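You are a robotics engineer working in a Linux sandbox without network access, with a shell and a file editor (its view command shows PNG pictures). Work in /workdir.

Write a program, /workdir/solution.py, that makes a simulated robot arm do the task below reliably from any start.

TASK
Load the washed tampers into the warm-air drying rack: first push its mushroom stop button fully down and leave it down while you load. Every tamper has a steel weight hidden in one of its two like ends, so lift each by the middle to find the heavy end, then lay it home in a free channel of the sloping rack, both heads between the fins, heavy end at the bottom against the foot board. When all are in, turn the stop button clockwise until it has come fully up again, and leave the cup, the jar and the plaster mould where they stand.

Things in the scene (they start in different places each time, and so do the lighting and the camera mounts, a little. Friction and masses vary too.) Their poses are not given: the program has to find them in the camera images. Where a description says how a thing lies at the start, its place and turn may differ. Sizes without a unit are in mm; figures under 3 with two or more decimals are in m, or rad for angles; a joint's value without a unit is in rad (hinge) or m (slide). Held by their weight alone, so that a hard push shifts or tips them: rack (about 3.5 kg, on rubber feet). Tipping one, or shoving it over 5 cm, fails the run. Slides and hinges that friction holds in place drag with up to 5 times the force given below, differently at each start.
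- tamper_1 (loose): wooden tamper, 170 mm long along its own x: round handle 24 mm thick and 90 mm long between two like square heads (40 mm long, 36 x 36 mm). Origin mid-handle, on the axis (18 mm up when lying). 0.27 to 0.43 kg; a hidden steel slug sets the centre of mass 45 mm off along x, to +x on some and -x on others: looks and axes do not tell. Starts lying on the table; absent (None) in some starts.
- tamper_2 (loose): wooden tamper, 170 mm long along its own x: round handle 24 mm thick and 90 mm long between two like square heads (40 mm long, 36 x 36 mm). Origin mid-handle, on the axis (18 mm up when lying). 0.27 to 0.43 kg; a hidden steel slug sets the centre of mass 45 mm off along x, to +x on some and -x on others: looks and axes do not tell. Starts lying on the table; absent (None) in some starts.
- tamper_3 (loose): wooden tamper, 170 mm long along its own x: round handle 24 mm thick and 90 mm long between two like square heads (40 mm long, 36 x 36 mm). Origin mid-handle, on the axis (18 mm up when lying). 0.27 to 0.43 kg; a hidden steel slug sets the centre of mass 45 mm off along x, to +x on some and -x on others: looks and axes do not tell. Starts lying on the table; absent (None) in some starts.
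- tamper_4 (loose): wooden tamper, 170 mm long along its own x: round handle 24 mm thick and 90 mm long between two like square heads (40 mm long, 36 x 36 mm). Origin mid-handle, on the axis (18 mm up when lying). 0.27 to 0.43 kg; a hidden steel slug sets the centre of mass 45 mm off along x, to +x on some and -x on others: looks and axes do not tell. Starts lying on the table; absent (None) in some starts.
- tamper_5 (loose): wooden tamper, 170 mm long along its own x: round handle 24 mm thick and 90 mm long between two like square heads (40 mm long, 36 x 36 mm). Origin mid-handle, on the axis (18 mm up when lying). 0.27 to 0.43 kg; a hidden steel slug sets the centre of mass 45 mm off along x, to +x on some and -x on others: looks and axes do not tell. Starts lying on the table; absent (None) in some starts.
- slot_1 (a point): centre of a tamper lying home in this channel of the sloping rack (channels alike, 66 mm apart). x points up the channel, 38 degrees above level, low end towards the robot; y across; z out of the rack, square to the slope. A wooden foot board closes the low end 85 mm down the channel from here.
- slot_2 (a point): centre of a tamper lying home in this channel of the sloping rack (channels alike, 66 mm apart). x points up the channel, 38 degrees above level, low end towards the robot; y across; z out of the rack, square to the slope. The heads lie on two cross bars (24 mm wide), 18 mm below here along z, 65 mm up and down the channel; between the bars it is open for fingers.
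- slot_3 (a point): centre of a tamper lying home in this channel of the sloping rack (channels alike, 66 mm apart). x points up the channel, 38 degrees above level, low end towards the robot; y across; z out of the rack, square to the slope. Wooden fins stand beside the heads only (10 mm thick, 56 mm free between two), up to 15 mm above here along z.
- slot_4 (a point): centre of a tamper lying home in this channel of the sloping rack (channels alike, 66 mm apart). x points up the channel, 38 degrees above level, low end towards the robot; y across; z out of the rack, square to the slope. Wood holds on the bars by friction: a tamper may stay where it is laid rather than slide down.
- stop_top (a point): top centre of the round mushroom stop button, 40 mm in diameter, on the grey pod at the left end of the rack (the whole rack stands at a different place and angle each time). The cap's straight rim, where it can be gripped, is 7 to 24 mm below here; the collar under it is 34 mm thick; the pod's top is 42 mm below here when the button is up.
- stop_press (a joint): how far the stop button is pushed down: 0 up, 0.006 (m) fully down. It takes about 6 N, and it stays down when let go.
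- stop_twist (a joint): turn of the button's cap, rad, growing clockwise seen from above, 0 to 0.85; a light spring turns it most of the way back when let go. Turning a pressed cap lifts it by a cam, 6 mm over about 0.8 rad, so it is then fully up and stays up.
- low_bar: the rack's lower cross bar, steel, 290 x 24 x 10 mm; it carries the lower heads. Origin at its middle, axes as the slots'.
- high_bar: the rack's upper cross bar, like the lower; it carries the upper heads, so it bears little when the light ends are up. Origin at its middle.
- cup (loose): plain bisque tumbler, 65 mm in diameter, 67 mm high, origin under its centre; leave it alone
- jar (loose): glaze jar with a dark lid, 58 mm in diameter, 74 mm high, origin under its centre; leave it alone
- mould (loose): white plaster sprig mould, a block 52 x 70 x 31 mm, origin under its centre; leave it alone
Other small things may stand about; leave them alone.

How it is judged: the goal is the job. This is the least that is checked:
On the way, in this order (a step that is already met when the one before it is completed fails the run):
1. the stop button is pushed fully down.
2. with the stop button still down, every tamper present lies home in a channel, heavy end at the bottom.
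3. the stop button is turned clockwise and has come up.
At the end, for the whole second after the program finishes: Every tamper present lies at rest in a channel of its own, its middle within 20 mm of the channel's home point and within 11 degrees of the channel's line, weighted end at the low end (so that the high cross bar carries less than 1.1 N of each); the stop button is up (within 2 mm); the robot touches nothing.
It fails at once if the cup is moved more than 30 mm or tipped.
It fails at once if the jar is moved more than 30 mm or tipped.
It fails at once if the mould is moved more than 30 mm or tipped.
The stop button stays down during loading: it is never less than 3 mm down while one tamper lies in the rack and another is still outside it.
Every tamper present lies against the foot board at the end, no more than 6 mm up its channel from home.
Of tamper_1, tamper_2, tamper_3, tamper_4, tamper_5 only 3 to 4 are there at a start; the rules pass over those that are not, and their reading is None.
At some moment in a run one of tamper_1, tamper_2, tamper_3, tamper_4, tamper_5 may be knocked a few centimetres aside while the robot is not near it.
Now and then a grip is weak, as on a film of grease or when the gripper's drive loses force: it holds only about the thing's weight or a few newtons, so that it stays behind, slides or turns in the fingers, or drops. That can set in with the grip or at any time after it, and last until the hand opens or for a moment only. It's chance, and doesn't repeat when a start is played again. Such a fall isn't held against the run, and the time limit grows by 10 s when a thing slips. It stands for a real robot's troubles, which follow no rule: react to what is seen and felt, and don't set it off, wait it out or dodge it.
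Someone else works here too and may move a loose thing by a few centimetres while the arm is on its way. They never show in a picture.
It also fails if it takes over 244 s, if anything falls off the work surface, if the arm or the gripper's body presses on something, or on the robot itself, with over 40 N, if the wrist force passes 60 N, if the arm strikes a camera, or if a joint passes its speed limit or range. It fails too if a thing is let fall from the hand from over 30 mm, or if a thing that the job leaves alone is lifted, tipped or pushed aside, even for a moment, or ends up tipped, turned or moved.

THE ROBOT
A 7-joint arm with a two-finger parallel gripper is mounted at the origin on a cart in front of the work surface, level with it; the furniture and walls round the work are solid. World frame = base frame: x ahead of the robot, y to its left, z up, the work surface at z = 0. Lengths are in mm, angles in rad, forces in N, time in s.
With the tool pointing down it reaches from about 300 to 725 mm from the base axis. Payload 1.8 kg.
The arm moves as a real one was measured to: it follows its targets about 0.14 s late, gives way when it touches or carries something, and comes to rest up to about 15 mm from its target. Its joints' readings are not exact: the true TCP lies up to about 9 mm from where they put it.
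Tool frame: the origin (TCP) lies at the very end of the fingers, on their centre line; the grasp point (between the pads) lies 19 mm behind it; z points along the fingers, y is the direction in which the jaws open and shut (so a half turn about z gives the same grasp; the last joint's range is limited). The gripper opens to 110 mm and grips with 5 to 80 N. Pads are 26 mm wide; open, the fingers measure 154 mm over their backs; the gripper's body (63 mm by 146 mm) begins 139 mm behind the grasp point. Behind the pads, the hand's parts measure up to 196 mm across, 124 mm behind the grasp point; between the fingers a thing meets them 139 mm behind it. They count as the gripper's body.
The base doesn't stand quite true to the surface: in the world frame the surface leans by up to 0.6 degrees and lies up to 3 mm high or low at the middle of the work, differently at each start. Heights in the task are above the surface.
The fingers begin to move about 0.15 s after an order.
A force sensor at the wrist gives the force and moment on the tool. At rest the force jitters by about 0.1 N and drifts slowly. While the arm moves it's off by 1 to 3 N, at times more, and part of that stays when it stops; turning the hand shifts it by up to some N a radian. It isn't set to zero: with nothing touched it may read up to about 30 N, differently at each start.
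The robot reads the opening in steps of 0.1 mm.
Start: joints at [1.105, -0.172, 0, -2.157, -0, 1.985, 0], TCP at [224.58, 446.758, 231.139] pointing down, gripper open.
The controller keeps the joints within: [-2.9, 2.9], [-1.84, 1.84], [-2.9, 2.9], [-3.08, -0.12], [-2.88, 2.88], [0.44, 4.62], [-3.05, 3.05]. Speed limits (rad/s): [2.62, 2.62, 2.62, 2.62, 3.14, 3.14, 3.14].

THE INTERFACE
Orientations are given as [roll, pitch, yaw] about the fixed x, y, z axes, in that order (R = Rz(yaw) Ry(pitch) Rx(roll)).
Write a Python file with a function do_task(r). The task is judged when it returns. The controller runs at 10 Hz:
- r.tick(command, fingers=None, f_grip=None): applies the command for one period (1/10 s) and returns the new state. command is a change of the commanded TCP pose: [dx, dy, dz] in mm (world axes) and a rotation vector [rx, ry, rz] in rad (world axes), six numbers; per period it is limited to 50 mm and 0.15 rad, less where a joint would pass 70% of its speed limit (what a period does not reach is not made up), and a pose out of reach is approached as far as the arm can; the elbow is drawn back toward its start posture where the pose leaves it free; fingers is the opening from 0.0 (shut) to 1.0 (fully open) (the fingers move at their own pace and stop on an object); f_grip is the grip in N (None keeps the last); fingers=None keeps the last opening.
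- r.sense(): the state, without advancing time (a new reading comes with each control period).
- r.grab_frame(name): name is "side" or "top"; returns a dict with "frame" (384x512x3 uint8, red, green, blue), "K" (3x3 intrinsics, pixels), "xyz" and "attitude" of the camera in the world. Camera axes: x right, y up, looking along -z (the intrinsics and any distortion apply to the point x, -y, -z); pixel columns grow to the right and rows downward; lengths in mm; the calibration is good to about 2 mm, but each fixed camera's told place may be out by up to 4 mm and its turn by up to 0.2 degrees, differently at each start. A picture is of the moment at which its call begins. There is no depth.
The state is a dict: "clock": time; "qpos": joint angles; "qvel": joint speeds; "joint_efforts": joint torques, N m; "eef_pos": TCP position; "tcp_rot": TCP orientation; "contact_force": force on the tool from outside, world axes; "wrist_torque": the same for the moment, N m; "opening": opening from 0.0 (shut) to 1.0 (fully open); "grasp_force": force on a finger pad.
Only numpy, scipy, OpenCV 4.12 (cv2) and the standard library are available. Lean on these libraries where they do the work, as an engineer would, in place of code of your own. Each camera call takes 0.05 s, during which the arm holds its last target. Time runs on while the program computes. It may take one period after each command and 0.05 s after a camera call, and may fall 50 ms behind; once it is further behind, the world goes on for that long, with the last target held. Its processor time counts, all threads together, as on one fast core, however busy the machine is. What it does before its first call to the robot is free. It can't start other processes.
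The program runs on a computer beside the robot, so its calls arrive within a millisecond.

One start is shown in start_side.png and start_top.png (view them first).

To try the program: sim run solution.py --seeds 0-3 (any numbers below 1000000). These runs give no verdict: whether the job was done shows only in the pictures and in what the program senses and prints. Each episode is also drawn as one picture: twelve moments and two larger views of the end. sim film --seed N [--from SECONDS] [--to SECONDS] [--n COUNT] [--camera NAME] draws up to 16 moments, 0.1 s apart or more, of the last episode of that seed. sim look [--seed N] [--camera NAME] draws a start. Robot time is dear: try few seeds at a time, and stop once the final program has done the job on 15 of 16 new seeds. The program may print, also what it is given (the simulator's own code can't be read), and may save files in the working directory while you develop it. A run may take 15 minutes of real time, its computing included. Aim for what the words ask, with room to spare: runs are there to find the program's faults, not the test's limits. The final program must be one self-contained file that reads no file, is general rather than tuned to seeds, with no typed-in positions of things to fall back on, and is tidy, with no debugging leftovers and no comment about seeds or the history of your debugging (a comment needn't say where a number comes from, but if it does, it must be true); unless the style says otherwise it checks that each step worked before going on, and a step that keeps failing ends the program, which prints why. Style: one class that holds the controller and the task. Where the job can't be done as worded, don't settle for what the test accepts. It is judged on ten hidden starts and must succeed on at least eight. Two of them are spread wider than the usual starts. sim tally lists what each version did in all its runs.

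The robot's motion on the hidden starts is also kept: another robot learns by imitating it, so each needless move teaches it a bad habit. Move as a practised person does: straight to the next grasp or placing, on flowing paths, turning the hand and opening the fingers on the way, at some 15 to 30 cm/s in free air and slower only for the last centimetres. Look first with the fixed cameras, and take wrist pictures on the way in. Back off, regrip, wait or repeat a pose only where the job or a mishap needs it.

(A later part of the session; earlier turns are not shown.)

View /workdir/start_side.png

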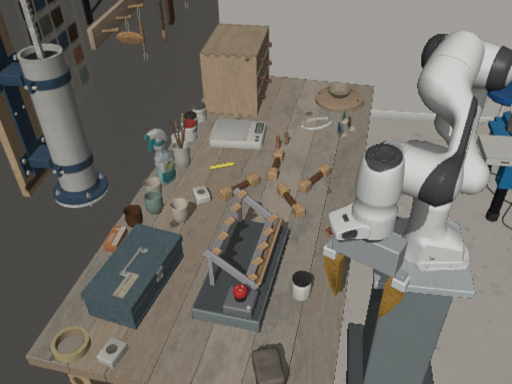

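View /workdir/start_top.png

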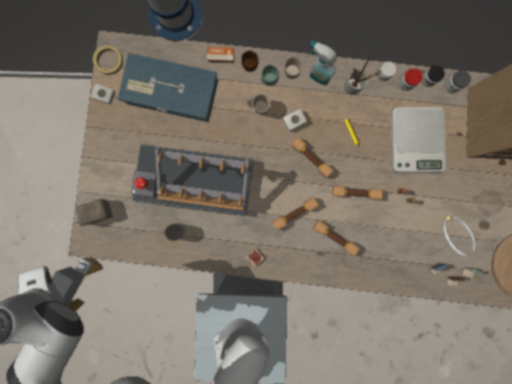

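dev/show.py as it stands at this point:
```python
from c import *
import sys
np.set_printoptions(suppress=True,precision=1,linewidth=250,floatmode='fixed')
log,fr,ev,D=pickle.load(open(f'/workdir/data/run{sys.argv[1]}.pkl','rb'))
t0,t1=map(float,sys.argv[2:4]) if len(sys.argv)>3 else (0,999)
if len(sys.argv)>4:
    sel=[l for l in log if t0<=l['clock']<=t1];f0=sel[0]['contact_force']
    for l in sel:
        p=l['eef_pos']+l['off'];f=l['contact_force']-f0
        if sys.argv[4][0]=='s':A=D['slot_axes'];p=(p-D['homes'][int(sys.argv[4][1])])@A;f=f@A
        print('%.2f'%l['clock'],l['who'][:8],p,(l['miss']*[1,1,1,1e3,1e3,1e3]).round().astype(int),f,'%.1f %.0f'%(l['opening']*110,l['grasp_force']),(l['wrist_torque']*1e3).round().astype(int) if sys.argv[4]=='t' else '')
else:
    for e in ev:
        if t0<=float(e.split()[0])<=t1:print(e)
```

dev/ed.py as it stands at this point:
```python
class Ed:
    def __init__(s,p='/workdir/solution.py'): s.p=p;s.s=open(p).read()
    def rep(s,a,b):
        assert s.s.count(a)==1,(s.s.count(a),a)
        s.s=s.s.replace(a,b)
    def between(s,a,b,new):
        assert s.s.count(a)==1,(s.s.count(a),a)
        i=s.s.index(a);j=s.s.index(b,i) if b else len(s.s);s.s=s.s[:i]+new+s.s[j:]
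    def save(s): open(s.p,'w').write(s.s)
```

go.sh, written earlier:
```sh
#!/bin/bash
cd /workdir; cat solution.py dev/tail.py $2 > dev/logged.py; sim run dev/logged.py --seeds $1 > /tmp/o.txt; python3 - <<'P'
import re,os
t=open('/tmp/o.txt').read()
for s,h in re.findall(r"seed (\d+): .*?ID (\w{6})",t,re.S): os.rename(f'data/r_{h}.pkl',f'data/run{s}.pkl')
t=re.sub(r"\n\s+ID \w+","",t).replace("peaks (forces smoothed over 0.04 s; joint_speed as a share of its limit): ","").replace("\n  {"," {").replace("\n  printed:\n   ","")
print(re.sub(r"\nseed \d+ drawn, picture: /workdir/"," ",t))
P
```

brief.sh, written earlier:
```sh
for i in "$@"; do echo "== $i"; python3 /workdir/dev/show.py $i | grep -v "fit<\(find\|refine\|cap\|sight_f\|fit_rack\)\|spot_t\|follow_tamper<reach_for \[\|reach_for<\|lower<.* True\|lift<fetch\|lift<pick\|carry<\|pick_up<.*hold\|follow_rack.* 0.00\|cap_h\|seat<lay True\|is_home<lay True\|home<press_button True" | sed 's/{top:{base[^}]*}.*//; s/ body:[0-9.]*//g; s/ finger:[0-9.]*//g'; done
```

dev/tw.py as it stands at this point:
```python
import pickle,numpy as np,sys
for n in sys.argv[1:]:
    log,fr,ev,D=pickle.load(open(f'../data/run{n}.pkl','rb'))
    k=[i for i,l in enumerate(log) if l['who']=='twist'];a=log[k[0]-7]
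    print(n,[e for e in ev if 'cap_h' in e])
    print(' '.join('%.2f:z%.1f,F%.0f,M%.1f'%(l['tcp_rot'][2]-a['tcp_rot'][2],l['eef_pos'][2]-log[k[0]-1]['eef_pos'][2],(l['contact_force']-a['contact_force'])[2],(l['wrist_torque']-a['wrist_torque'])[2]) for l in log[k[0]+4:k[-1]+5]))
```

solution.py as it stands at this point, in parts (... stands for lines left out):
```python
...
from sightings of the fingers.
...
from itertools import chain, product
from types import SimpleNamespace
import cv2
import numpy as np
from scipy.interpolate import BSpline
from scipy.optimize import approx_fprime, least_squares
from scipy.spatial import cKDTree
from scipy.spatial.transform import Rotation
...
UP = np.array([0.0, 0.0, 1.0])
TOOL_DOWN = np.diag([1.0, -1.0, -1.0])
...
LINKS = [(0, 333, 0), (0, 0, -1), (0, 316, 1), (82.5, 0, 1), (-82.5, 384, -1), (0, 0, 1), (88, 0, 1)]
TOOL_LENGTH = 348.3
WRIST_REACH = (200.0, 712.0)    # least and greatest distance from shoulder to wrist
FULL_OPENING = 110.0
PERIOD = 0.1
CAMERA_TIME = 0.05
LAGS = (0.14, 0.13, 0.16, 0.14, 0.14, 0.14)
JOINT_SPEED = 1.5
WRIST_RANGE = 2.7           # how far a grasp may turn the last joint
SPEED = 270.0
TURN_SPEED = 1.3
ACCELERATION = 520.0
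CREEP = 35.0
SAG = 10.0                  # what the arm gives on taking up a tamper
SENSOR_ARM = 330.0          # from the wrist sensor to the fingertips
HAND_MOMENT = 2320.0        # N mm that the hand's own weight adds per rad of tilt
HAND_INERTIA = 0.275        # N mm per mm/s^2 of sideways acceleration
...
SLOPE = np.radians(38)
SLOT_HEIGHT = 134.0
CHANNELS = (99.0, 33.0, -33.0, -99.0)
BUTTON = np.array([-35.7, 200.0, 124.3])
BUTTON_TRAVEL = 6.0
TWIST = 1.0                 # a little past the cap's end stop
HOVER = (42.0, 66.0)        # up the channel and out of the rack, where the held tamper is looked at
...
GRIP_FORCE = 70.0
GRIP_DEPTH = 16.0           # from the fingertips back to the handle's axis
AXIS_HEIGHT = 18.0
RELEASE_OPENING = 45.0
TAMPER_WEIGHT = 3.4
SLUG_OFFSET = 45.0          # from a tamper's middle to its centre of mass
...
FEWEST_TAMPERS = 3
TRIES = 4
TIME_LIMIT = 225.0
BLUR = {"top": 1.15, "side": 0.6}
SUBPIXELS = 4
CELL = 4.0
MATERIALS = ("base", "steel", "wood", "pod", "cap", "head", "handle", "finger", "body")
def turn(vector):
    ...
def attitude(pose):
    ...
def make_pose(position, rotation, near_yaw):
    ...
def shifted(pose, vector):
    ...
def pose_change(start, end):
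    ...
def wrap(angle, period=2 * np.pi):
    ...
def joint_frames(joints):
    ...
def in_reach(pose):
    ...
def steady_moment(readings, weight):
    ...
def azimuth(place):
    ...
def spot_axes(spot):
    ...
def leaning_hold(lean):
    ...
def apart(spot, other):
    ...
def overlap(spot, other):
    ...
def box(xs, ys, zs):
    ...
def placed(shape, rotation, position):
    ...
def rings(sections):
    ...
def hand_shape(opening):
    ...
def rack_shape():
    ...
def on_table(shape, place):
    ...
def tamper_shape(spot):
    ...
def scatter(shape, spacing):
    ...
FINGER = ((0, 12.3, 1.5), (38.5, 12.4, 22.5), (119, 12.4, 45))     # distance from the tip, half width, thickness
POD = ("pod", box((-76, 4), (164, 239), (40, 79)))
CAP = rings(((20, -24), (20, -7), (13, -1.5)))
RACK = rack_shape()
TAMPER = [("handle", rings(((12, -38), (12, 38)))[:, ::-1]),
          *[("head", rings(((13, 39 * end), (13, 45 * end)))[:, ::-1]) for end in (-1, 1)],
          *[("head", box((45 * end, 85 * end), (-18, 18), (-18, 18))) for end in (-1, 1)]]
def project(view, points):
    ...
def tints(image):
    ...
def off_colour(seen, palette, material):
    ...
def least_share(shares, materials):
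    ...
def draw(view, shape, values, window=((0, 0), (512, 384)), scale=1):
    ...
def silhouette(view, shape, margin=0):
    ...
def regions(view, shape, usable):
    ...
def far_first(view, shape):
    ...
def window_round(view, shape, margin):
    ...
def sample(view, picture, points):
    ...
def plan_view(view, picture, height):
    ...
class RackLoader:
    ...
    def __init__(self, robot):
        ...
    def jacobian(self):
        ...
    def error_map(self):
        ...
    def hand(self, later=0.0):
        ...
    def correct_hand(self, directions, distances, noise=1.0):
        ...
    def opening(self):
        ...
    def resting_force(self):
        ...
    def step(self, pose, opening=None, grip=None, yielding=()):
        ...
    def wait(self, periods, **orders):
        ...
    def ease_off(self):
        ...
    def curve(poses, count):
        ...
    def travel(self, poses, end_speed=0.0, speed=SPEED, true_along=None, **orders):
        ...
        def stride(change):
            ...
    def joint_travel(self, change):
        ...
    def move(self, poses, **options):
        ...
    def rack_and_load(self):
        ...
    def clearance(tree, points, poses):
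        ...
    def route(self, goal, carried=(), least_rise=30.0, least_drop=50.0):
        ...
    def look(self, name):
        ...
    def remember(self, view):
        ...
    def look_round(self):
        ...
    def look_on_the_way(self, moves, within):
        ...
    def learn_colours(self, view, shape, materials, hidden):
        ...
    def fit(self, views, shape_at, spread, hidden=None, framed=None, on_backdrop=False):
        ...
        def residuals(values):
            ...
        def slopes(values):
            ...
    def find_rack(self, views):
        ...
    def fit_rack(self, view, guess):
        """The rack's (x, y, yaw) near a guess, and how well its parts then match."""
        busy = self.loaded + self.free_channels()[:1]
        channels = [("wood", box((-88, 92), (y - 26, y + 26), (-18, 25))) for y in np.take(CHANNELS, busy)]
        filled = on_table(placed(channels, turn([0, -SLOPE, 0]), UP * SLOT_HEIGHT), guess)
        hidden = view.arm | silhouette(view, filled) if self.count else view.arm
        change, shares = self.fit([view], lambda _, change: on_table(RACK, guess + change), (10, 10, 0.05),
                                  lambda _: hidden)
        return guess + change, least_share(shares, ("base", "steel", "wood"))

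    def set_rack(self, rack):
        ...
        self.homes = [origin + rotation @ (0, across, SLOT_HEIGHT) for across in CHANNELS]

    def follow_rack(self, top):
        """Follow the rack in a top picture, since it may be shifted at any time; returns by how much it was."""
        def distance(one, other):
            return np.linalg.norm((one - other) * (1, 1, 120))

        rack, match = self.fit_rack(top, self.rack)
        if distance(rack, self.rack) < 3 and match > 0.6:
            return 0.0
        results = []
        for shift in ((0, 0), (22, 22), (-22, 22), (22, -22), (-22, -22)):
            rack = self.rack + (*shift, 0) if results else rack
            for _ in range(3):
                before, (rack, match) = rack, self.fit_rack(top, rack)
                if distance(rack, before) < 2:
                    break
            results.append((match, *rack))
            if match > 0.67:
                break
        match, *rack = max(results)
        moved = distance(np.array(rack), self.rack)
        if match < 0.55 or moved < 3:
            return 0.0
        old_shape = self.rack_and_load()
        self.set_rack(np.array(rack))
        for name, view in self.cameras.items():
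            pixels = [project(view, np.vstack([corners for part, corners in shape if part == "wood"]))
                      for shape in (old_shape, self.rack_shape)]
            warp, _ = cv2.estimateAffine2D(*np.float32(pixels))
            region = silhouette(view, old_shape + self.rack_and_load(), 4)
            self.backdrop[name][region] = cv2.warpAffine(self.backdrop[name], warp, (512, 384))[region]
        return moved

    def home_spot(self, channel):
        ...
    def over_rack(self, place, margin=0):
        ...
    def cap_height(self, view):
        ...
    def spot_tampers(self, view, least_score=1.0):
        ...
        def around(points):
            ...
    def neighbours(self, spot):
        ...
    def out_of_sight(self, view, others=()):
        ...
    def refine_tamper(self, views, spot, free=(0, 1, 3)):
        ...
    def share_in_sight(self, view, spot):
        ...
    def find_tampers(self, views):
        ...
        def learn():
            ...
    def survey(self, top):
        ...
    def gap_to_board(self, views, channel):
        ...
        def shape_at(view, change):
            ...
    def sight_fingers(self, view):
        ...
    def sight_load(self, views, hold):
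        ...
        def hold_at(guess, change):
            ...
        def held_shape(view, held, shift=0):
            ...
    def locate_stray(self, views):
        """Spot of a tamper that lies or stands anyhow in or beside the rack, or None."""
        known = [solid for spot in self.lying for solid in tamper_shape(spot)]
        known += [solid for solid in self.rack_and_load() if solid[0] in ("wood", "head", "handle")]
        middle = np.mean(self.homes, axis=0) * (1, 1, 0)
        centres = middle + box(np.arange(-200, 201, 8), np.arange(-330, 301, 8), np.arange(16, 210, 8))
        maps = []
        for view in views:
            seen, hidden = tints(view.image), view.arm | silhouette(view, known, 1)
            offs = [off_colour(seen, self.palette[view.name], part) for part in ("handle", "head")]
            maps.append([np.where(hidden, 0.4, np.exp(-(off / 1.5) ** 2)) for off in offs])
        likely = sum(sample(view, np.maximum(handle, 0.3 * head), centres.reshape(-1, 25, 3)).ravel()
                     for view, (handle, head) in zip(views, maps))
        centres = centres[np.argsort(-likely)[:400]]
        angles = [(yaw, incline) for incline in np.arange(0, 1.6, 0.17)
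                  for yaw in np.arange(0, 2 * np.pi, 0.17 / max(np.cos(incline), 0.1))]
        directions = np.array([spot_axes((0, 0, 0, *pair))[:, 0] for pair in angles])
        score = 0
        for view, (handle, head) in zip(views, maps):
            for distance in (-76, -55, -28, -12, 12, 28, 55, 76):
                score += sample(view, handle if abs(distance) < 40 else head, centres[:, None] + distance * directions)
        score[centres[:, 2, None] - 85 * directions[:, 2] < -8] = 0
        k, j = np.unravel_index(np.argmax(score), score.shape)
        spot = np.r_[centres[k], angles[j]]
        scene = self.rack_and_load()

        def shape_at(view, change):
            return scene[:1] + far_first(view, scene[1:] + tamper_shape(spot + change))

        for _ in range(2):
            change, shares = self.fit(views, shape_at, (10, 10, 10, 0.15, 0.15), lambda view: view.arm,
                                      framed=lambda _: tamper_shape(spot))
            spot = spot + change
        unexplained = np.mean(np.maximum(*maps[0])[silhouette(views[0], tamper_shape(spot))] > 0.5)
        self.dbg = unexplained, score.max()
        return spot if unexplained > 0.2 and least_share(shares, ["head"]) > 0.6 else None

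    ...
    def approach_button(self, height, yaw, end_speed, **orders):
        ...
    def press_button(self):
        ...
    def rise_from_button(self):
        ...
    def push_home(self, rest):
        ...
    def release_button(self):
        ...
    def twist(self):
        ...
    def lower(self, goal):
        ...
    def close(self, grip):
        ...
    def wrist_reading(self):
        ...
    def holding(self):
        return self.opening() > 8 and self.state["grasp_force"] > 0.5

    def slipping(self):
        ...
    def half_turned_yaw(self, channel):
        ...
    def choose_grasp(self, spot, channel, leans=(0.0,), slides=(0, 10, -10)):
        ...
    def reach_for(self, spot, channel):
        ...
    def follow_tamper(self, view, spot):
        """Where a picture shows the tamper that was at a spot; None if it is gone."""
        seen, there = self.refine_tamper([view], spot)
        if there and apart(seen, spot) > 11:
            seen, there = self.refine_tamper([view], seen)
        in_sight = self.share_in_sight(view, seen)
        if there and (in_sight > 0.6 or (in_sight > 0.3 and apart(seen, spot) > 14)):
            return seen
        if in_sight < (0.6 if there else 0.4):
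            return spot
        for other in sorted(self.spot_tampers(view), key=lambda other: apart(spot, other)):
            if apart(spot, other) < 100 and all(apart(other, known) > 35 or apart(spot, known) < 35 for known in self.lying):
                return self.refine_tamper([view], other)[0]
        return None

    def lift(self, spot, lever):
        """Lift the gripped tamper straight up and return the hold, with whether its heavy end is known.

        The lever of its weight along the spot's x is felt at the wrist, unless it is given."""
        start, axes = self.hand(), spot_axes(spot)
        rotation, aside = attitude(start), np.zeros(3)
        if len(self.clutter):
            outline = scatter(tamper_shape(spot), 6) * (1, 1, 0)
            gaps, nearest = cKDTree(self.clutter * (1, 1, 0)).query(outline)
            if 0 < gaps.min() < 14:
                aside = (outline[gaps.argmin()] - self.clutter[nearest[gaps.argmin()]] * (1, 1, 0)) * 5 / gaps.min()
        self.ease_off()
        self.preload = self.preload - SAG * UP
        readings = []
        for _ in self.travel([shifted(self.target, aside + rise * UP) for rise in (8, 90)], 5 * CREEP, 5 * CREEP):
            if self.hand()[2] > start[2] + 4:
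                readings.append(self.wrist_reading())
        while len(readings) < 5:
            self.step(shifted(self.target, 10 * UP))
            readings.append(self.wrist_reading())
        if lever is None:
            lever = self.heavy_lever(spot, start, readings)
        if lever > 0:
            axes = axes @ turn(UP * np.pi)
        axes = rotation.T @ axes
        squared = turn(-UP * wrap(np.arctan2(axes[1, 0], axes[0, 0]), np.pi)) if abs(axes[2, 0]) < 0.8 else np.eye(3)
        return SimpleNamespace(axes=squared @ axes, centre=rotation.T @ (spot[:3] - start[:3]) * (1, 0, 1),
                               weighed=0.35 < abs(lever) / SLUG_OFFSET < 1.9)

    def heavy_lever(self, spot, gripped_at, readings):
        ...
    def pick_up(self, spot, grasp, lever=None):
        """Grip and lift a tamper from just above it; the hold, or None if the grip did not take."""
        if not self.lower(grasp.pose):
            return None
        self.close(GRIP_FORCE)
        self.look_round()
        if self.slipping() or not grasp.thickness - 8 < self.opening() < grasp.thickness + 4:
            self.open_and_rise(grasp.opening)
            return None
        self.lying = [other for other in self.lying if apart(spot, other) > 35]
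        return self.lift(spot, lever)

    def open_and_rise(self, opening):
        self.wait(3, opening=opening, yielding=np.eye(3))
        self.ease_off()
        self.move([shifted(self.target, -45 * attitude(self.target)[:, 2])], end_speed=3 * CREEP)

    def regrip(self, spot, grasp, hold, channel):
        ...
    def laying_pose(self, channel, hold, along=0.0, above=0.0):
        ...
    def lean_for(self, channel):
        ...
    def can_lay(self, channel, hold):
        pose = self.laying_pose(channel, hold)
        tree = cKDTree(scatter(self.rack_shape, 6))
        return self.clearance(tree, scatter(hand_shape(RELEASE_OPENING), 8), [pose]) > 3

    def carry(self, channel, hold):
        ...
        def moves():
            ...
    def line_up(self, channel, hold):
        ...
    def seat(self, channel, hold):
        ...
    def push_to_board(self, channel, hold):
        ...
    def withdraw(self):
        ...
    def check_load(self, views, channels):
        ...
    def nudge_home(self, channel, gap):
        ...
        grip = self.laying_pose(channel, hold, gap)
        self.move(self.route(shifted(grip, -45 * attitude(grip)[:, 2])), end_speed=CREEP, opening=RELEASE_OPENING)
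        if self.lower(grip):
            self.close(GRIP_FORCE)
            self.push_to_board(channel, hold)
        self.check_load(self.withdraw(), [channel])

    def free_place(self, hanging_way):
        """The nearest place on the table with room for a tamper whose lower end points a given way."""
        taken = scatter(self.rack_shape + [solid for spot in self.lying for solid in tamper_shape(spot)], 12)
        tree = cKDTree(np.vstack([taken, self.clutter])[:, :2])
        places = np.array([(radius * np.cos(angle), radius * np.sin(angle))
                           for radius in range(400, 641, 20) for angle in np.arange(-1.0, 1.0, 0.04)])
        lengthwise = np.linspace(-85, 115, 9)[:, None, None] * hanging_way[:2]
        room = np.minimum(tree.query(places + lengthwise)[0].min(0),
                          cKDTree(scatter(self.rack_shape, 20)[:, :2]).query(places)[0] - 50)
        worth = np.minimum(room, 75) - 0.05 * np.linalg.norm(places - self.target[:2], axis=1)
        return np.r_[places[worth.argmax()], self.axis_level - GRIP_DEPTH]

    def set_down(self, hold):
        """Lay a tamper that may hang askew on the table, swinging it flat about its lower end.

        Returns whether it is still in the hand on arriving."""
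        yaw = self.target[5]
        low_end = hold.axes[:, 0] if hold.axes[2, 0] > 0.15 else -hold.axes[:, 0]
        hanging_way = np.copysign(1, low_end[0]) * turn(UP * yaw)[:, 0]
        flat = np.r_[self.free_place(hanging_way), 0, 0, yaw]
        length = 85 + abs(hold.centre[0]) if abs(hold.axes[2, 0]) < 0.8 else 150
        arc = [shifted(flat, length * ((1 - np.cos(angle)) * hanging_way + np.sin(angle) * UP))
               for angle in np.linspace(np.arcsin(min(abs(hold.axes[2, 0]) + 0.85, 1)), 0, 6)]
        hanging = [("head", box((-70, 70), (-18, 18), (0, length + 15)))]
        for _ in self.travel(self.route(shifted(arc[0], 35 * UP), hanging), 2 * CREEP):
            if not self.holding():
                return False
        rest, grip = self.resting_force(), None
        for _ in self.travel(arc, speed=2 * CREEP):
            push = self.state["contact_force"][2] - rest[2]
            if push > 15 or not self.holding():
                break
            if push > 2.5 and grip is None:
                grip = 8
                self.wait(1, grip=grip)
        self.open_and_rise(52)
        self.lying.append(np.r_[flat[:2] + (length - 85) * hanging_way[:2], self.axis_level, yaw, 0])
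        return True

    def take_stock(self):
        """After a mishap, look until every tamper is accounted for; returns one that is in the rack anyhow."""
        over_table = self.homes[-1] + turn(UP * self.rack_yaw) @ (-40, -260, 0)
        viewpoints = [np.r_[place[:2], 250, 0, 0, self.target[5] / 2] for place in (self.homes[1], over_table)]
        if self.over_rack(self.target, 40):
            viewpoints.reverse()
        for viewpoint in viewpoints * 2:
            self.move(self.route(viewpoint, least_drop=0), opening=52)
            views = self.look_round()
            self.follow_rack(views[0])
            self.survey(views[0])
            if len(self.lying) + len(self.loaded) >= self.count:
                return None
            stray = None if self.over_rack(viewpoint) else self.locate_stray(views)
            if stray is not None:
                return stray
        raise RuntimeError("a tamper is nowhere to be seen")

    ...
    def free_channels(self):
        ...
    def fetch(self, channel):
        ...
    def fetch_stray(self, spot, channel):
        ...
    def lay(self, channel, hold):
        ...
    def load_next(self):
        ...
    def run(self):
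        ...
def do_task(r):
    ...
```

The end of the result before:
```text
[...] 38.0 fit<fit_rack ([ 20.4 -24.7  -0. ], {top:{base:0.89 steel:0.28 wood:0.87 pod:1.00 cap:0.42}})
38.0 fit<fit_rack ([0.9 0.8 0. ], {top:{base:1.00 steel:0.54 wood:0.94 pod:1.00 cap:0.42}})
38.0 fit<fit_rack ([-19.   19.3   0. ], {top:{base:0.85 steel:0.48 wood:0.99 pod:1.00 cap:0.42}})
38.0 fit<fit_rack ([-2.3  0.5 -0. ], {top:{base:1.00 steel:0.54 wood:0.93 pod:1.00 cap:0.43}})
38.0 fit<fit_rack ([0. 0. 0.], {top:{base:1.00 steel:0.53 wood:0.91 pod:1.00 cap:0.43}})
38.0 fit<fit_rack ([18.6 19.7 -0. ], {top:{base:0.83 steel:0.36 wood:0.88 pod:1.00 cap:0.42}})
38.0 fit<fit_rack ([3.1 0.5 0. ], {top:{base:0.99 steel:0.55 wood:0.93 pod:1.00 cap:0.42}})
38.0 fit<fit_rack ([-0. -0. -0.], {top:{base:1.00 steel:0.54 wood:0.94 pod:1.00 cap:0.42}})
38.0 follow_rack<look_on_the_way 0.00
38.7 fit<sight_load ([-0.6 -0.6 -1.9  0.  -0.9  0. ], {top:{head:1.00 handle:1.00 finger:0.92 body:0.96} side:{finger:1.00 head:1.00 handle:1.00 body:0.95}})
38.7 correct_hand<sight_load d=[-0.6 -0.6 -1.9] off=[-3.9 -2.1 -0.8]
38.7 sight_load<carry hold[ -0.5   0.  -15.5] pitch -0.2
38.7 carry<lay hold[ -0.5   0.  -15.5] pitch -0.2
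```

```bash
cd /workdir/dev; export OMP_NUM_THREADS=1 OPENBLAS_NUM_THREADS=1; for i in 2; do python3 show.py $i | grep "fit<fit_rack\|follow_rack" | sed -n '4,30p' | cut -c1-130; done; for i in $(seq 5 18); do python3 show.py $i | grep "fit<fit_rack" | sed 's/.*base:\([0-9.]*\) steel:\([0-9.]*\) wood:\([0-9.]*\).*/\1 \2 \3/' | sed -n '5,$p' | awk -v i=$i 'NF==3{n++;if(a==""||$1<a)a=$1;if(b==""||$2<b)b=$2;if(c==""||$3<c)c=$3}END{print i,n,a,b,c}'; done
```

```text
0.0 fit<fit_rack ([-0. -0.  0.], {side:{base:1.00 steel:1.00 wood:0.99 pod:1.00 cap:0.65}})
1.8 fit<fit_rack ([ 0.1 -0.  -0. ], {top:{base:1.00 steel:0.93 wood:0.89 pod:1.00 cap:0.49}})
1.8 follow_rack<look_on_the_way 0.00
9.8 fit<fit_rack ([-0.5 -0.3  0. ], {top:{base:0.98 steel:0.84 wood:0.86 pod:1.00 cap:0.32}})
9.8 follow_rack<look_on_the_way 0.00
13.2 fit<fit_rack ([16.3 -9.7  0. ], {top:{base:0.91 steel:0.91 wood:0.93 pod:1.00}})
13.2 fit<fit_rack ([-0.1  0.  -0. ], {top:{base:0.96 steel:0.91 wood:0.87 pod:1.00}})
13.2 follow_rack<look_on_the_way 18.91
16.1 fit<fit_rack ([-0.   0.3  0. ], {top:{base:0.95 steel:0.86 wood:0.87 pod:1.00}})
16.1 follow_rack<look_on_the_way 0.00
23.0 fit<fit_rack ([ 0.2  0.3 -0. ], {top:{base:0.91 steel:0.89 wood:0.81 pod:1.00 cap:0.44 handle:0.67 head:0.86}})
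23.0 follow_rack<look_on_the_way 0.00
25.6 fit<fit_rack ([ 0. -0. -0.], {top:{base:0.92 steel:0.81 wood:0.86 pod:1.00 cap:0.44 handle:0.65 head:0.87}})
25.6 follow_rack<look_on_the_way 0.00
32.3 fit<fit_rack ([-0.4  1.3 -0. ], {top:{base:0.94 steel:0.71 wood:0.78 pod:1.00 cap:0.40 handle:0.75 head:0.85}})
32.3 follow_rack<look_on_the_way 0.00
35.4 fit<fit_rack ([-0.5  0.8 -0. ], {top:{base:0.91 steel:0.72 wood:0.84 pod:1.00 cap:0.42 handle:0.75 head:0.86}})
35.4 follow_rack<look_on_the_way 0.00
42.4 fit<fit_rack ([-1.2  2.8 -0. ], {top:{base:0.96 steel:0.61 wood:0.87 pod:1.00 cap:0.39 handle:0.66 head:0.88}})
42.4 fit<fit_rack ([ 0.  0. -0.], {top:{base:0.96 steel:0.61 wood:0.87 pod:1.00 cap:0.39 handle:0.66 head:0.88}})
42.4 fit<fit_rack ([-23. -19.  -0.], {top:{base:0.96 steel:0.63 wood:0.86 pod:1.00 cap:0.39 handle:0.67 head:0.88}})
42.4 fit<fit_rack ([-0.  -0.1  0. ], {top:{base:0.96 steel:0.62 wood:0.87 pod:1.00 cap:0.39 handle:0.67 head:0.88}})
42.4 fit<fit_rack ([ 21.3 -19.2  -0. ], {top:{base:0.96 steel:0.60 wood:0.93 pod:0.99 cap:0.39 handle:0.66 head:0.89}})
42.4 fit<fit_rack ([-0.3  0.   0. ], {top:{base:0.96 steel:0.62 wood:0.87 pod:1.00 cap:0.39 handle:0.66 head:0.88}})
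42.4 fit<fit_rack ([-23.1  24.7  -0. ], {top:{base:0.96 steel:0.61 wood:0.87 pod:1.00 cap:0.39 handle:0.66 head:0.87}})
42.4 fit<fit_rack ([ 0.  0. -0.], {top:{base:0.96 steel:0.61 wood:0.87 pod:1.00 cap:0.39 handle:0.66 head:0.88}})
42.4 fit<fit_rack ([21.1 25.1 -0. ], {top:{base:0.95 steel:0.56 wood:0.92 pod:0.99 cap:0.39 handle:0.71 head:0.90}})
5 24 0.86 0.27 0.57
6 9 0.92 0.81 0.77
7 9 0.98 0.79 0.78
8 11 0.92 0.72 0.68
9 9 0.99 0.81 0.72
10 9 0.97 0.85 0.75
11 23 0.83 0.13 0.87
12 18 0.90 0.76 0.61
13 16 0.96 0.81 0.78
14 11 1.00 0.76 0.72
15 14 0.97 0.82 0.69
16 26 0.82 0.24 0.72
17 10 0.99 0.94 0.83
18 52 0.87 0.37 0.48
```

```bash
cd /workdir/dev; export OMP_NUM_THREADS=1 OPENBLAS_NUM_THREADS=1; python3 - <<'E'
from ed import Ed
e=Ed()
e.rep('''least_share(shares, ("base", "steel", "wood"))''','''np.mean([least_share(shares, [part]) for part in ("base", "steel", "wood")])''')
e.rep('''        rack, match = self.fit_rack(top, self.rack)
        if distance(rack, self.rack) < 3 and match > 0.6:''','''        if top.arm[silhouette(top, self.rack_shape)].mean() > 0.5:
            return 0.0
        rack, match = self.fit_rack(top, self.rack)
        if distance(rack, self.rack) < 3 and match > 0.75:''')
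e.rep("match > 0.67","match > 0.8")
e.rep("match < 0.55","match < 0.72")
e.rep('''        pose = self.laying_pose(channel, hold)
        tree = cKDTree(scatter(self.rack_shape, 6))
        return self.clearance(''','''        """Whether the fingers would clear the rack with a tamper that has turned in them."""
        pose = self.laying_pose(channel, hold)
        tree = cKDTree(scatter(self.rack_shape, 6))
        return abs(hold.axes[2, 0]) < 0.7 and self.clearance(''')
e.rep('''        middle = np.mean(self.homes, axis=0) * (1, 1, 0)
        centres = middle + box(np.arange(-200, 201, 8), np.arange(-330, 301, 8), np.arange(16, 210, 8))
''','''        centres = box(np.arange(280, 760, 8), np.arange(-560, 560, 8), np.arange(16, 210, 8))
''')
e.rep("centres[np.argsort(-likely)[:400]]","centres[np.argsort(-likely)[:600]]")
e.rep('''lies or stands anyhow in or beside the rack, or None''','''lies or stands anyhow, in the rack or out of it, or None''')
e.rep('''stray = None if self.over_rack(viewpoint) else self.locate_stray(views)''','''stray = self.locate_stray(views)''')
e.rep("returns one that is in the rack anyhow","returns one that is not flat on the table")
e.between('''    def free_place(self''','''        for _ in self.travel(self.route(shifted(arc[0]''','''    def free_place(self, hanging_way, pose):
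        """A pose moved to the nearest free place, in sight, for a tamper whose lower end points a given way."""
        taken = scatter(self.rack_shape + [solid for spot in self.lying for solid in tamper_shape(spot)], 12)
        tree = cKDTree(np.vstack([taken, self.clutter])[:, :2])
        places = np.array([(radius * np.cos(angle), radius * np.sin(angle), 0)
                           for radius in range(400, 641, 20) for angle in np.arange(-1.0, 1.0, 0.04)])
        lengthwise = np.linspace(-100, 130, 9)[:, None, None] * hanging_way[:2]
        room = np.minimum(tree.query(places[:, :2] + lengthwise)[0].min(0),
                          cKDTree(scatter(self.rack_shape, 20)[:, :2]).query(places[:, :2])[0] - 50)
        side = self.cameras["side"]
        screened = sample(side, silhouette(side, self.rack_shape, 8), places[:, None])[:, 0]
        worth = np.minimum(room, 75) - 15 * screened - 0.05 * np.linalg.norm(places[:, :2] - self.target[:2], axis=1)
        poses = [shifted(pose, place) for place in places[np.argsort(-worth)]]
        return next(filter(in_reach, poses), poses[0])

    def set_down(self, hold):
        """Lay a tamper that may hang askew on the table, swinging it flat about its lower end.

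        One that hangs straight down is tipped first.  Returns whether it is still in the hand on arriving."""
        yaw, upright = self.target[5], abs(hold.axes[2, 0]) > 0.95 or abs(hold.centre[0]) < 1 and hold.centre[2] > 20
        low_end = hold.axes[:, 0] if hold.axes[2, 0] > 0.15 else -hold.axes[:, 0]
        hanging_way = np.copysign(1, low_end[0]) * turn(UP * yaw)[:, 0]
        length = 85 + max(hold.centre @ low_end, 0)
        tip = np.clip(np.arcsin(np.clip(low_end[2], -1, 1)) - 1.0, 0, 0.6)
        swing = tip * np.cross(hanging_way, UP)
        flat = self.free_place(hanging_way, np.r_[0, 0, self.axis_level - GRIP_DEPTH + 12 * tip, swing[:2], yaw])
        arc = [shifted(flat, length * ((1 - np.cos(angle)) * hanging_way + np.sin(angle) * UP))
               for angle in np.linspace(np.arcsin(min(low_end[2] + 0.85, 1)), 0, 6)]
        hanging = [("head", box((-70, 70), (-18, 18), (0, length + 15)))]
''')
e.rep('''yaw, upright = self.target[5], abs(hold.axes[2, 0]) > 0.95 or abs(hold.centre[0]) < 1 and hold.centre[2] > 20''','''yaw = self.target[5]''')
e.rep("One that hangs straight down is tipped first.","One that hangs steeply is tipped first.")
e.rep('''length = 85 + max(hold.centre @ low_end, 0)''','''length = 85 + max((hold.centre + GRIP_DEPTH * UP) @ low_end, 0)''')
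e.save()
E
(cat hook_drop.py hook_nudge.py; echo "PLAN=[None,None,None,('weak',200,150,8)]") > h.py; ./go.sh 17 dev/h.py;bash brief.sh 17 | cut -c1-170 | grep -v "fit<sight_l" | head -90
```

```text
seed 17: ran (71.78 s, 1.77 s of it while the program computed) {'wrist_N': 34.58, 'joint_speed': 0.53}; upsets: ['tamper_3 knocked at 36.0 s'] Stopped: a tamper would not go home in the rack pics/film_53_17.png
1 run

== 17
8.8 heavy_lever<lift 35.87
10.3 line_up<carry None
10.3 free_place<set_down [476.5 -57.5   1.4   0.    0.    2.4]
14.5 set_down<load_next True
17.2 heavy_lever<lift 33.36
20.5 seat<s True
21.6 free_place<set_down [476.5 -57.5   1.4   0.    0.    3.1]
21.7 set_down<load_next False
24.0 fit<locate_stray ([-12.3   1.6  -0.6  -0.   -0.2], 
24.0 fit<locate_stray ([-0.4 -0.   0.1  0.  -0. ], 
24.0 locate_stray<l2 [699.3 281.6  55.5   2.8   0.5]
24.0 dbg (np.float64(0.6147260273972602), np.float32(11.064949))
24.0 take_stock<load_next [699.3 281.6  55.5   2.8   0.5]
30.5 free_place<set_down [513.4 -82.8   1.4  -0.   -0.    2.8]
34.2 set_down<load_next True
36.4 follow_tamper<reach_for None
38.5 fit<locate_stray ([ 2.8  2.2  2.3  0.1 -0.2], {top:{head:0.97 handle:1.00} side:{head:0.78 handle:0.88}})
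38.5 fit<locate_stray ([ 0.4  0.9  1.2  0.  -0. ], {top:{head:0.96 handle:1.00} side:{head:0.80 handle:0.86}})
38.5 locate_stray<l2 [ 443.2 -108.9   91.5    4.4   -0.1]
38.5 dbg (np.float64(0.8729874776386404), np.float32(12.463996))
38.5 take_stock<load_next [ 443.2 -108.9   91.5    4.4   -0.1]
43.7 pick_up<fetch_stray None
45.6 fit<locate_stray ([-1.7  0.3  1.  -0.  -0.4], {top:{head:0.87 handle:1.00} side:{head:0.65 handle:0.72}})
45.6 fit<locate_stray ([ 0.9  3.2  3.1 -0.  -0.1], {top:{head:0.91 handle:1.00} side:{head:0.76 handle:0.66}})
45.6 locate_stray<l2 [ 439.1 -108.4  100.2    1.3    0.2]
45.6 dbg (np.float64(0.8541666666666666), np.float32(12.419477))
45.6 take_stock<load_next [ 439.1 -108.4  100.2    1.3    0.2]
50.7 pick_up<fetch_stray None
52.6 take_stock<load_next None
57.3 pick_up<fetch None
59.5 take_stock<load_next None
63.9 pick_up<fetch None
66.1 take_stock<load_next None
70.5 pick_up<fetch None
```

```bash
cd /workdir/dev; python3 show.py 17 20 72 | grep -v "fit_rack\|follow_rack\|correct_h\|fit<sight_f\|fit<locate" | cut -c1-190 | head -70; cd ..; sim film --seed 17 --from 29 --to 59 --n 16 --camera top
```

View /workdir/pics/film_53_17.png

```text
20.5 seat<s True
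21.6 fit<gap_to_board ([ -3.3 -10.3   0.2], {top:{base:0.99 steel:1.00 wood:0.81 head:0.48} side:{base:0.97 steel:0.94 wood:0.80 head:0.69 handle:0.74}})
21.6 gap_to_board<check_load None
21.6 spot_tampers<survey ([ 636.  -296.    17.4    1.4    0. ], [ 412.  -396.    17.4    3.1    0. ])
21.6 free_place<set_down [476.5 -57.5   1.4   0.    0.    3.1]
21.7 set_down<load_next False
24.0 spot_tampers<survey ([ 428.  -400.    17.4    3.1    0. ], [752.  268.   17.4   1.3   0. ])
24.0 fit<refine_tamper ([-2.   0.2  0.1], {top:{head:1.00 handle:1.00}})
24.0 fit<refine_tamper ([-3.7  5.9  0. ], {top:{head:0.00 handle:0.77}})
24.0 locate_stray<l2 [699.3 281.6  55.5   2.8   0.5]
24.0 dbg (np.float64(0.6147260273972602), np.float32(11.064949))
24.0 take_stock<load_next [699.3 281.6  55.5   2.8   0.5]
29.3 lower<pick_up True
30.5 lift<pick_up hold[-9.2  0.  -5.1] pitch -19.4
30.5 pick_up<fetch_stray hold[-9.2  0.  -5.1] pitch -19.4
30.5 free_place<set_down [513.4 -82.8   1.4  -0.   -0.    2.8]
34.2 set_down<load_next True
36.4 fit<refine_tamper ([ 33.6 -29.3   0. ], {side:{head:0.57 handle:0.01}})
36.4 spot_tampers<follow_tamper ([ 368.  -380.    17.4    2.7    0. ], [ 640.  -300.    17.4    1.5    0. ])
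36.4 follow_tamper<reach_for None
36.4 reach_for<fetch None
38.5 spot_tampers<survey ([ 636.  -296.    17.4    1.3    0. ], [ 372.  -392.    17.4    3.1    0. ], [ 644.  -120.    17.4    1.4    0. ], [ 396.  -236.    17.4    2.     0. ])
38.5 fit<refine_tamper ([-3.6  3.4  0. ], {top:{head:0.60 handle:0.00}})
38.5 fit<refine_tamper ([-9.   0.3 -0. ], {top:{head:0.97 handle:1.00}})
38.5 fit<refine_tamper ([  8.6 -18.5   0.7], {top:{head:0.43 handle:1.00}})
38.5 fit<refine_tamper ([ 12.5 -14.3  -0.3], {top:{head:0.29 handle:0.60}})
38.5 locate_stray<l2 [ 443.2 -108.9   91.5    4.4   -0.1]
38.5 dbg (np.float64(0.8729874776386404), np.float32(12.463996))
38.5 take_stock<load_next [ 443.2 -108.9   91.5    4.4   -0.1]
42.2 lower<pick_up True
43.7 pick_up<fetch_stray None
45.6 spot_tampers<survey ([ 636.  -292.    17.4    1.3    0. ], [ 372.  -392.    17.4    3.1    0. ], [ 640.  -116.    17.4    1.4    0. ], [ 392.  -236.    17.4    2.1    0. ])
45.6 fit<refine_tamper ([ 10.7 -20.1   0.7], {top:{head:0.47 handle:1.00}})
45.6 fit<refine_tamper ([10.8 -9.7 -0.2], {top:{head:0.10 handle:0.71}})
45.6 locate_stray<l2 [ 439.1 -108.4  100.2    1.3    0.2]
45.6 dbg (np.float64(0.8541666666666666), np.float32(12.419477))
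45.6 take_stock<load_next [ 439.1 -108.4  100.2    1.3    0.2]
49.2 lower<pick_up True
50.7 pick_up<fetch_stray None
52.6 spot_tampers<survey ([ 636.  -292.    17.4    1.3    0. ], [ 352.  -388.    17.4    3.1    0. ], [ 392.  -236.    17.4    2.1    0. ], [ 640.  -116.    17.4    1.4    0. ])
52.6 fit<refine_tamper ([11.  -3.7 -0. ], {top:{head:0.97 handle:1.00}})
52.6 fit<refine_tamper ([10.6 -9.3 -0.3], {top:{head:0.13 handle:0.71}})
52.6 fit<refine_tamper ([  8.2 -14.8   0.7], {top:{head:0.51 handle:1.00}})
52.6 take_stock<load_next None
54.4 fit<refine_tamper ([ 19.2 -27.1  -0.5], {side:{head:0.22 handle:1.00}})
54.4 spot_tampers<follow_tamper ([ 364.  -380.    17.4    2.7    0. ], [ 668.  -140.    17.4    1.8    0. ])
54.4 fit<refine_tamper ([ -0.4 -25.3  -0.2], {side:{head:0.58 handle:1.00}})
54.4 follow_tamper<reach_for [ 667.6 -165.3   17.4    1.6    0. ]
54.6 fit<refine_tamper ([-7.1  7.1 -0.1], {top:{}})
54.6 follow_tamper<reach_for [ 667.6 -165.3   17.4    1.6    0. ]
55.3 fit<refine_tamper ([ 1.  -1.5 -0. ], {side:{head:0.42 handle:1.00}})
55.3 spot_tampers<follow_tamper ([ 364.  -380.    17.4    2.7    0. ], [ 668.  -164.    17.4    1.8    0. ])
55.3 fit<refine_tamper ([ 0.5 -0.5 -0.3], {side:{head:0.34 handle:1.00}})
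55.3 follow_tamper<reach_for [ 668.5 -164.5   17.4    1.6    0. ]
55.5 reach_for<fetch ([ 668.5 -164.5   17.4    1.6    0. ], {'pose': array([ 668.1, -154.5,    1.4,    0. ,    0. ,    1.6]), 'opening': 52, 'thickness': 24, 'worth': np.float64(3.)
56.3 lower<pick_up True
57.3 pick_up<fetch None
59.5 spot_tampers<survey ([ 636.  -292.    17.4    1.3    0. ], [ 368.  -392.    17.4    3.     0. ], [ 392.  -236.    17.4    2.1    0. ], [ 640.  -112.    17.4    1.4    0. ])
59.5 fit<refine_tamper ([-11.3 -10.3  -0. ], {top:{head:0.60 handle:0.52}})
59.5 fit<refine_tamper ([ 11.9 -12.5  -0.2], {top:{head:0.16 handle:0.63}})
59.5 take_stock<load_next None
61.3 fit<refine_tamper ([ 4.3  7.8 -0.3], {top:{head:0.00}})
61.3 follow_tamper<reach_for [ 667.6 -165.3   17.4    1.6    0. ]
61.7 fit<refine_tamper ([ 1.5 -0.2 -0.1], {side:{head:0.31 handle:1.00}})
61.7 spot_tampers<follow_tamper ([ 364.  -380.    17.4    2.7    0. ], [ 672.  -164.    17.4    1.9    0. ])
61.7 fit<refine_tamper ([-2.9 -0.5 -0.4], {side:{head:0.22 handle:1.00}})
61.7 follow_tamper<reach_for [ 669.1 -164.5   17.4    1.5    0. ]
62.0 reach_for<fetch ([ 669.1 -164.5   17.4    1.5    0. ], {'pose': array([ 668.7, -154.5,    1.4,    0. ,    0. ,    1.5]), 'opening': 52, 'thickness': 24, 'worth': np.float64(5.)
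62.9 lower<pick_up True
63.9 pick_up<fetch None
picture: /workdir/pics/part_5_17.png
```

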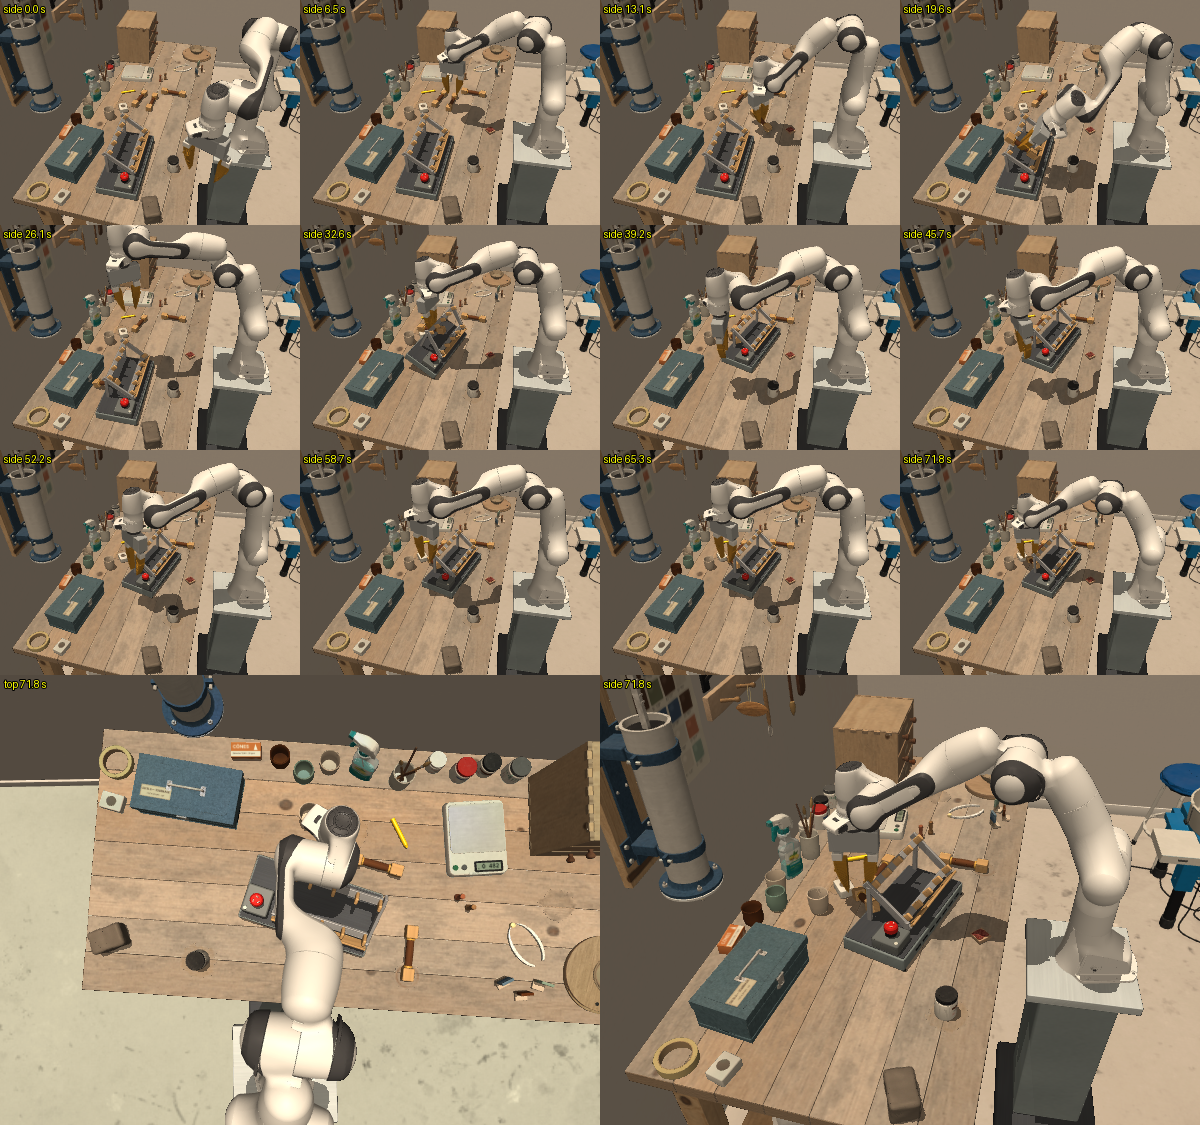

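```bash
cd /workdir/dev; export OMP_NUM_THREADS=1 OPENBLAS_NUM_THREADS=1; python3 - <<'E'
from ed import Ed
e=Ed()
e.rep("return self.opening() > 8 and","return 8 < self.opening() < RELEASE_OPENING - 4 and")
e.rep('''                return self.refine_tamper([view], other)[0]
''','''                seen, there = self.refine_tamper([view], other)
                if there:
                    return seen
''')
e.between('''    def lift(self, spot, lever):''','''        while len(readings) < 5:''','''    def way_out(self, spot):
        """The shift that frees a gripped tamper for lifting: from under the rack's bars, or off a thing beside it."""
        points = scatter(tamper_shape(spot), 9)
        if self.over_rack(spot, 70):
            tree = cKDTree(scatter(self.rack_and_load()[1:], 6))
            points = np.vstack([points, scatter(placed(hand_shape(self.opening()), attitude(self.target), self.target[:3]), 16)])
            shares = np.linspace(0, 1, 9)[1:, None]

            def rubbing(shift):
                path = np.vstack([shares * shift, shift + shares * 160 * UP])
                return np.sum(tree.query(points + path[:, None], distance_upper_bound=6)[0] < 6) + 0.3 * np.linalg.norm(shift)

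            level = turn(UP * spot[3])[:, 0]
            shifts = [length * way for way in (spot_axes(spot)[:, 0], level, -level) for length in (40, 80, 120)]
            return min([np.zeros(3)] + [shift for shift in shifts if in_reach(shifted(self.target, shift))], key=rubbing)
        if len(self.clutter):
            gaps, nearest = cKDTree(self.clutter[:, :2]).query(points[:, :2])
            if 0 < gaps.min() < 14:
                return (points[gaps.argmin()] - self.clutter[nearest[gaps.argmin()]]) * (1, 1, 0) * 5 / gaps.min()
        return np.zeros(3)

    def lift(self, spot, lever):
        """Lift the gripped tamper and return the hold, with whether its heavy end is known; None if it is caught.

        The lever of its weight along the spot's x is felt at the wrist, unless it is given."""
        start, rest, axes = self.hand(), self.state["contact_force"], spot_axes(spot)
        rotation, aside = attitude(start), self.way_out(spot)
        self.ease_off()
        self.preload = self.preload - SAG * UP
        readings = []
        rises = (8, 90) if np.linalg.norm(aside) < 10 else (8, 16, 120)
        for _ in self.travel([shifted(self.target, aside + rise * UP) for rise in rises], 5 * CREEP, 5 * CREEP):
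            if np.linalg.norm(self.state["contact_force"] - rest + TAMPER_WEIGHT * UP) > 16:
                self.ease_off()
                self.move([shifted(start, UP)], speed=2 * CREEP, yielding=[UP])
                return None
            if self.hand()[2] > start[2] + 4:
                readings.append(self.wrist_reading())
''')
e.between('''        if self.slipping() or not grasp.thickness''','''    def open_and_rise''','''        gripped = not self.slipping() and grasp.thickness - 8 < self.opening() < grasp.thickness + 4
        hold = self.lift(spot, lever) if gripped else None
        if hold is None:
            self.open_and_rise(grasp.opening)
        else:
            self.lying = [other for other in self.lying if apart(spot, other) > 35]
        return hold

''')
e.save()
import pickle,numpy as np
for n in range(5,19):
    log=pickle.load(open(f'../data/run{n}.pkl','rb'))[0];ev=pickle.load(open(f'../data/run{n}.pkl','rb'))[2]
    T=np.array([l['clock'] for l in log]);o=[]
    for x in ev:
        if 'lift<pick_up' in x:
            k=np.argmin(abs(T-float(x.split()[0])));j=k
            while log[j-1]['grasp_force']>55 and k-j<14:j-=1
            o.append('%.0f'%max(np.linalg.norm(l['contact_force']-log[j]['contact_force']+[0,0,3.4]) for l in log[j+1:k+1]))
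    print(n,*o,end=' | ')
E
(cat hook_drop.py hook_nudge.py; echo "PLAN=[None,None,None,('weak',200,150,8)]") > h.py; ./go.sh 17 dev/h.py;bash brief.sh 17 | cut -c1-170 | grep -v "fit<sight_l\|fit<loc" | head -90
```

```text
5 7 3 6 8 7 | 6 3 9 5 | 7 4 6 6 | 8 10 3 3 3 4 4 | 9 3 6 6 | 10 4 6 9 | 11 3 5 12 3 | 12 6 6 3 | 13 6 5 5 4 11 | 14 7 3 3 8 7 | 15 4 3 8 4 4 | 16 4 7 3 4 5 | 17 5 3 15 | 18 2 7 3 3 4 7 | seed 17: ran (42.8 s, 0.4 s of it while the program computed) {'wrist_N': 24.64, 'joint_speed': 0.62}; upsets: ['tamper_3 knocked at 36.9 s'] DONE pics/film_54_17.png
1 run

== 17
8.8 heavy_lever<lift 37.14
13.0 seat<s True
19.1 heavy_lever<lift -38.85
23.6 seat<s True
29.7 heavy_lever<lift -59.57
34.6 seat<s True
40.2 twist<release_button True
```

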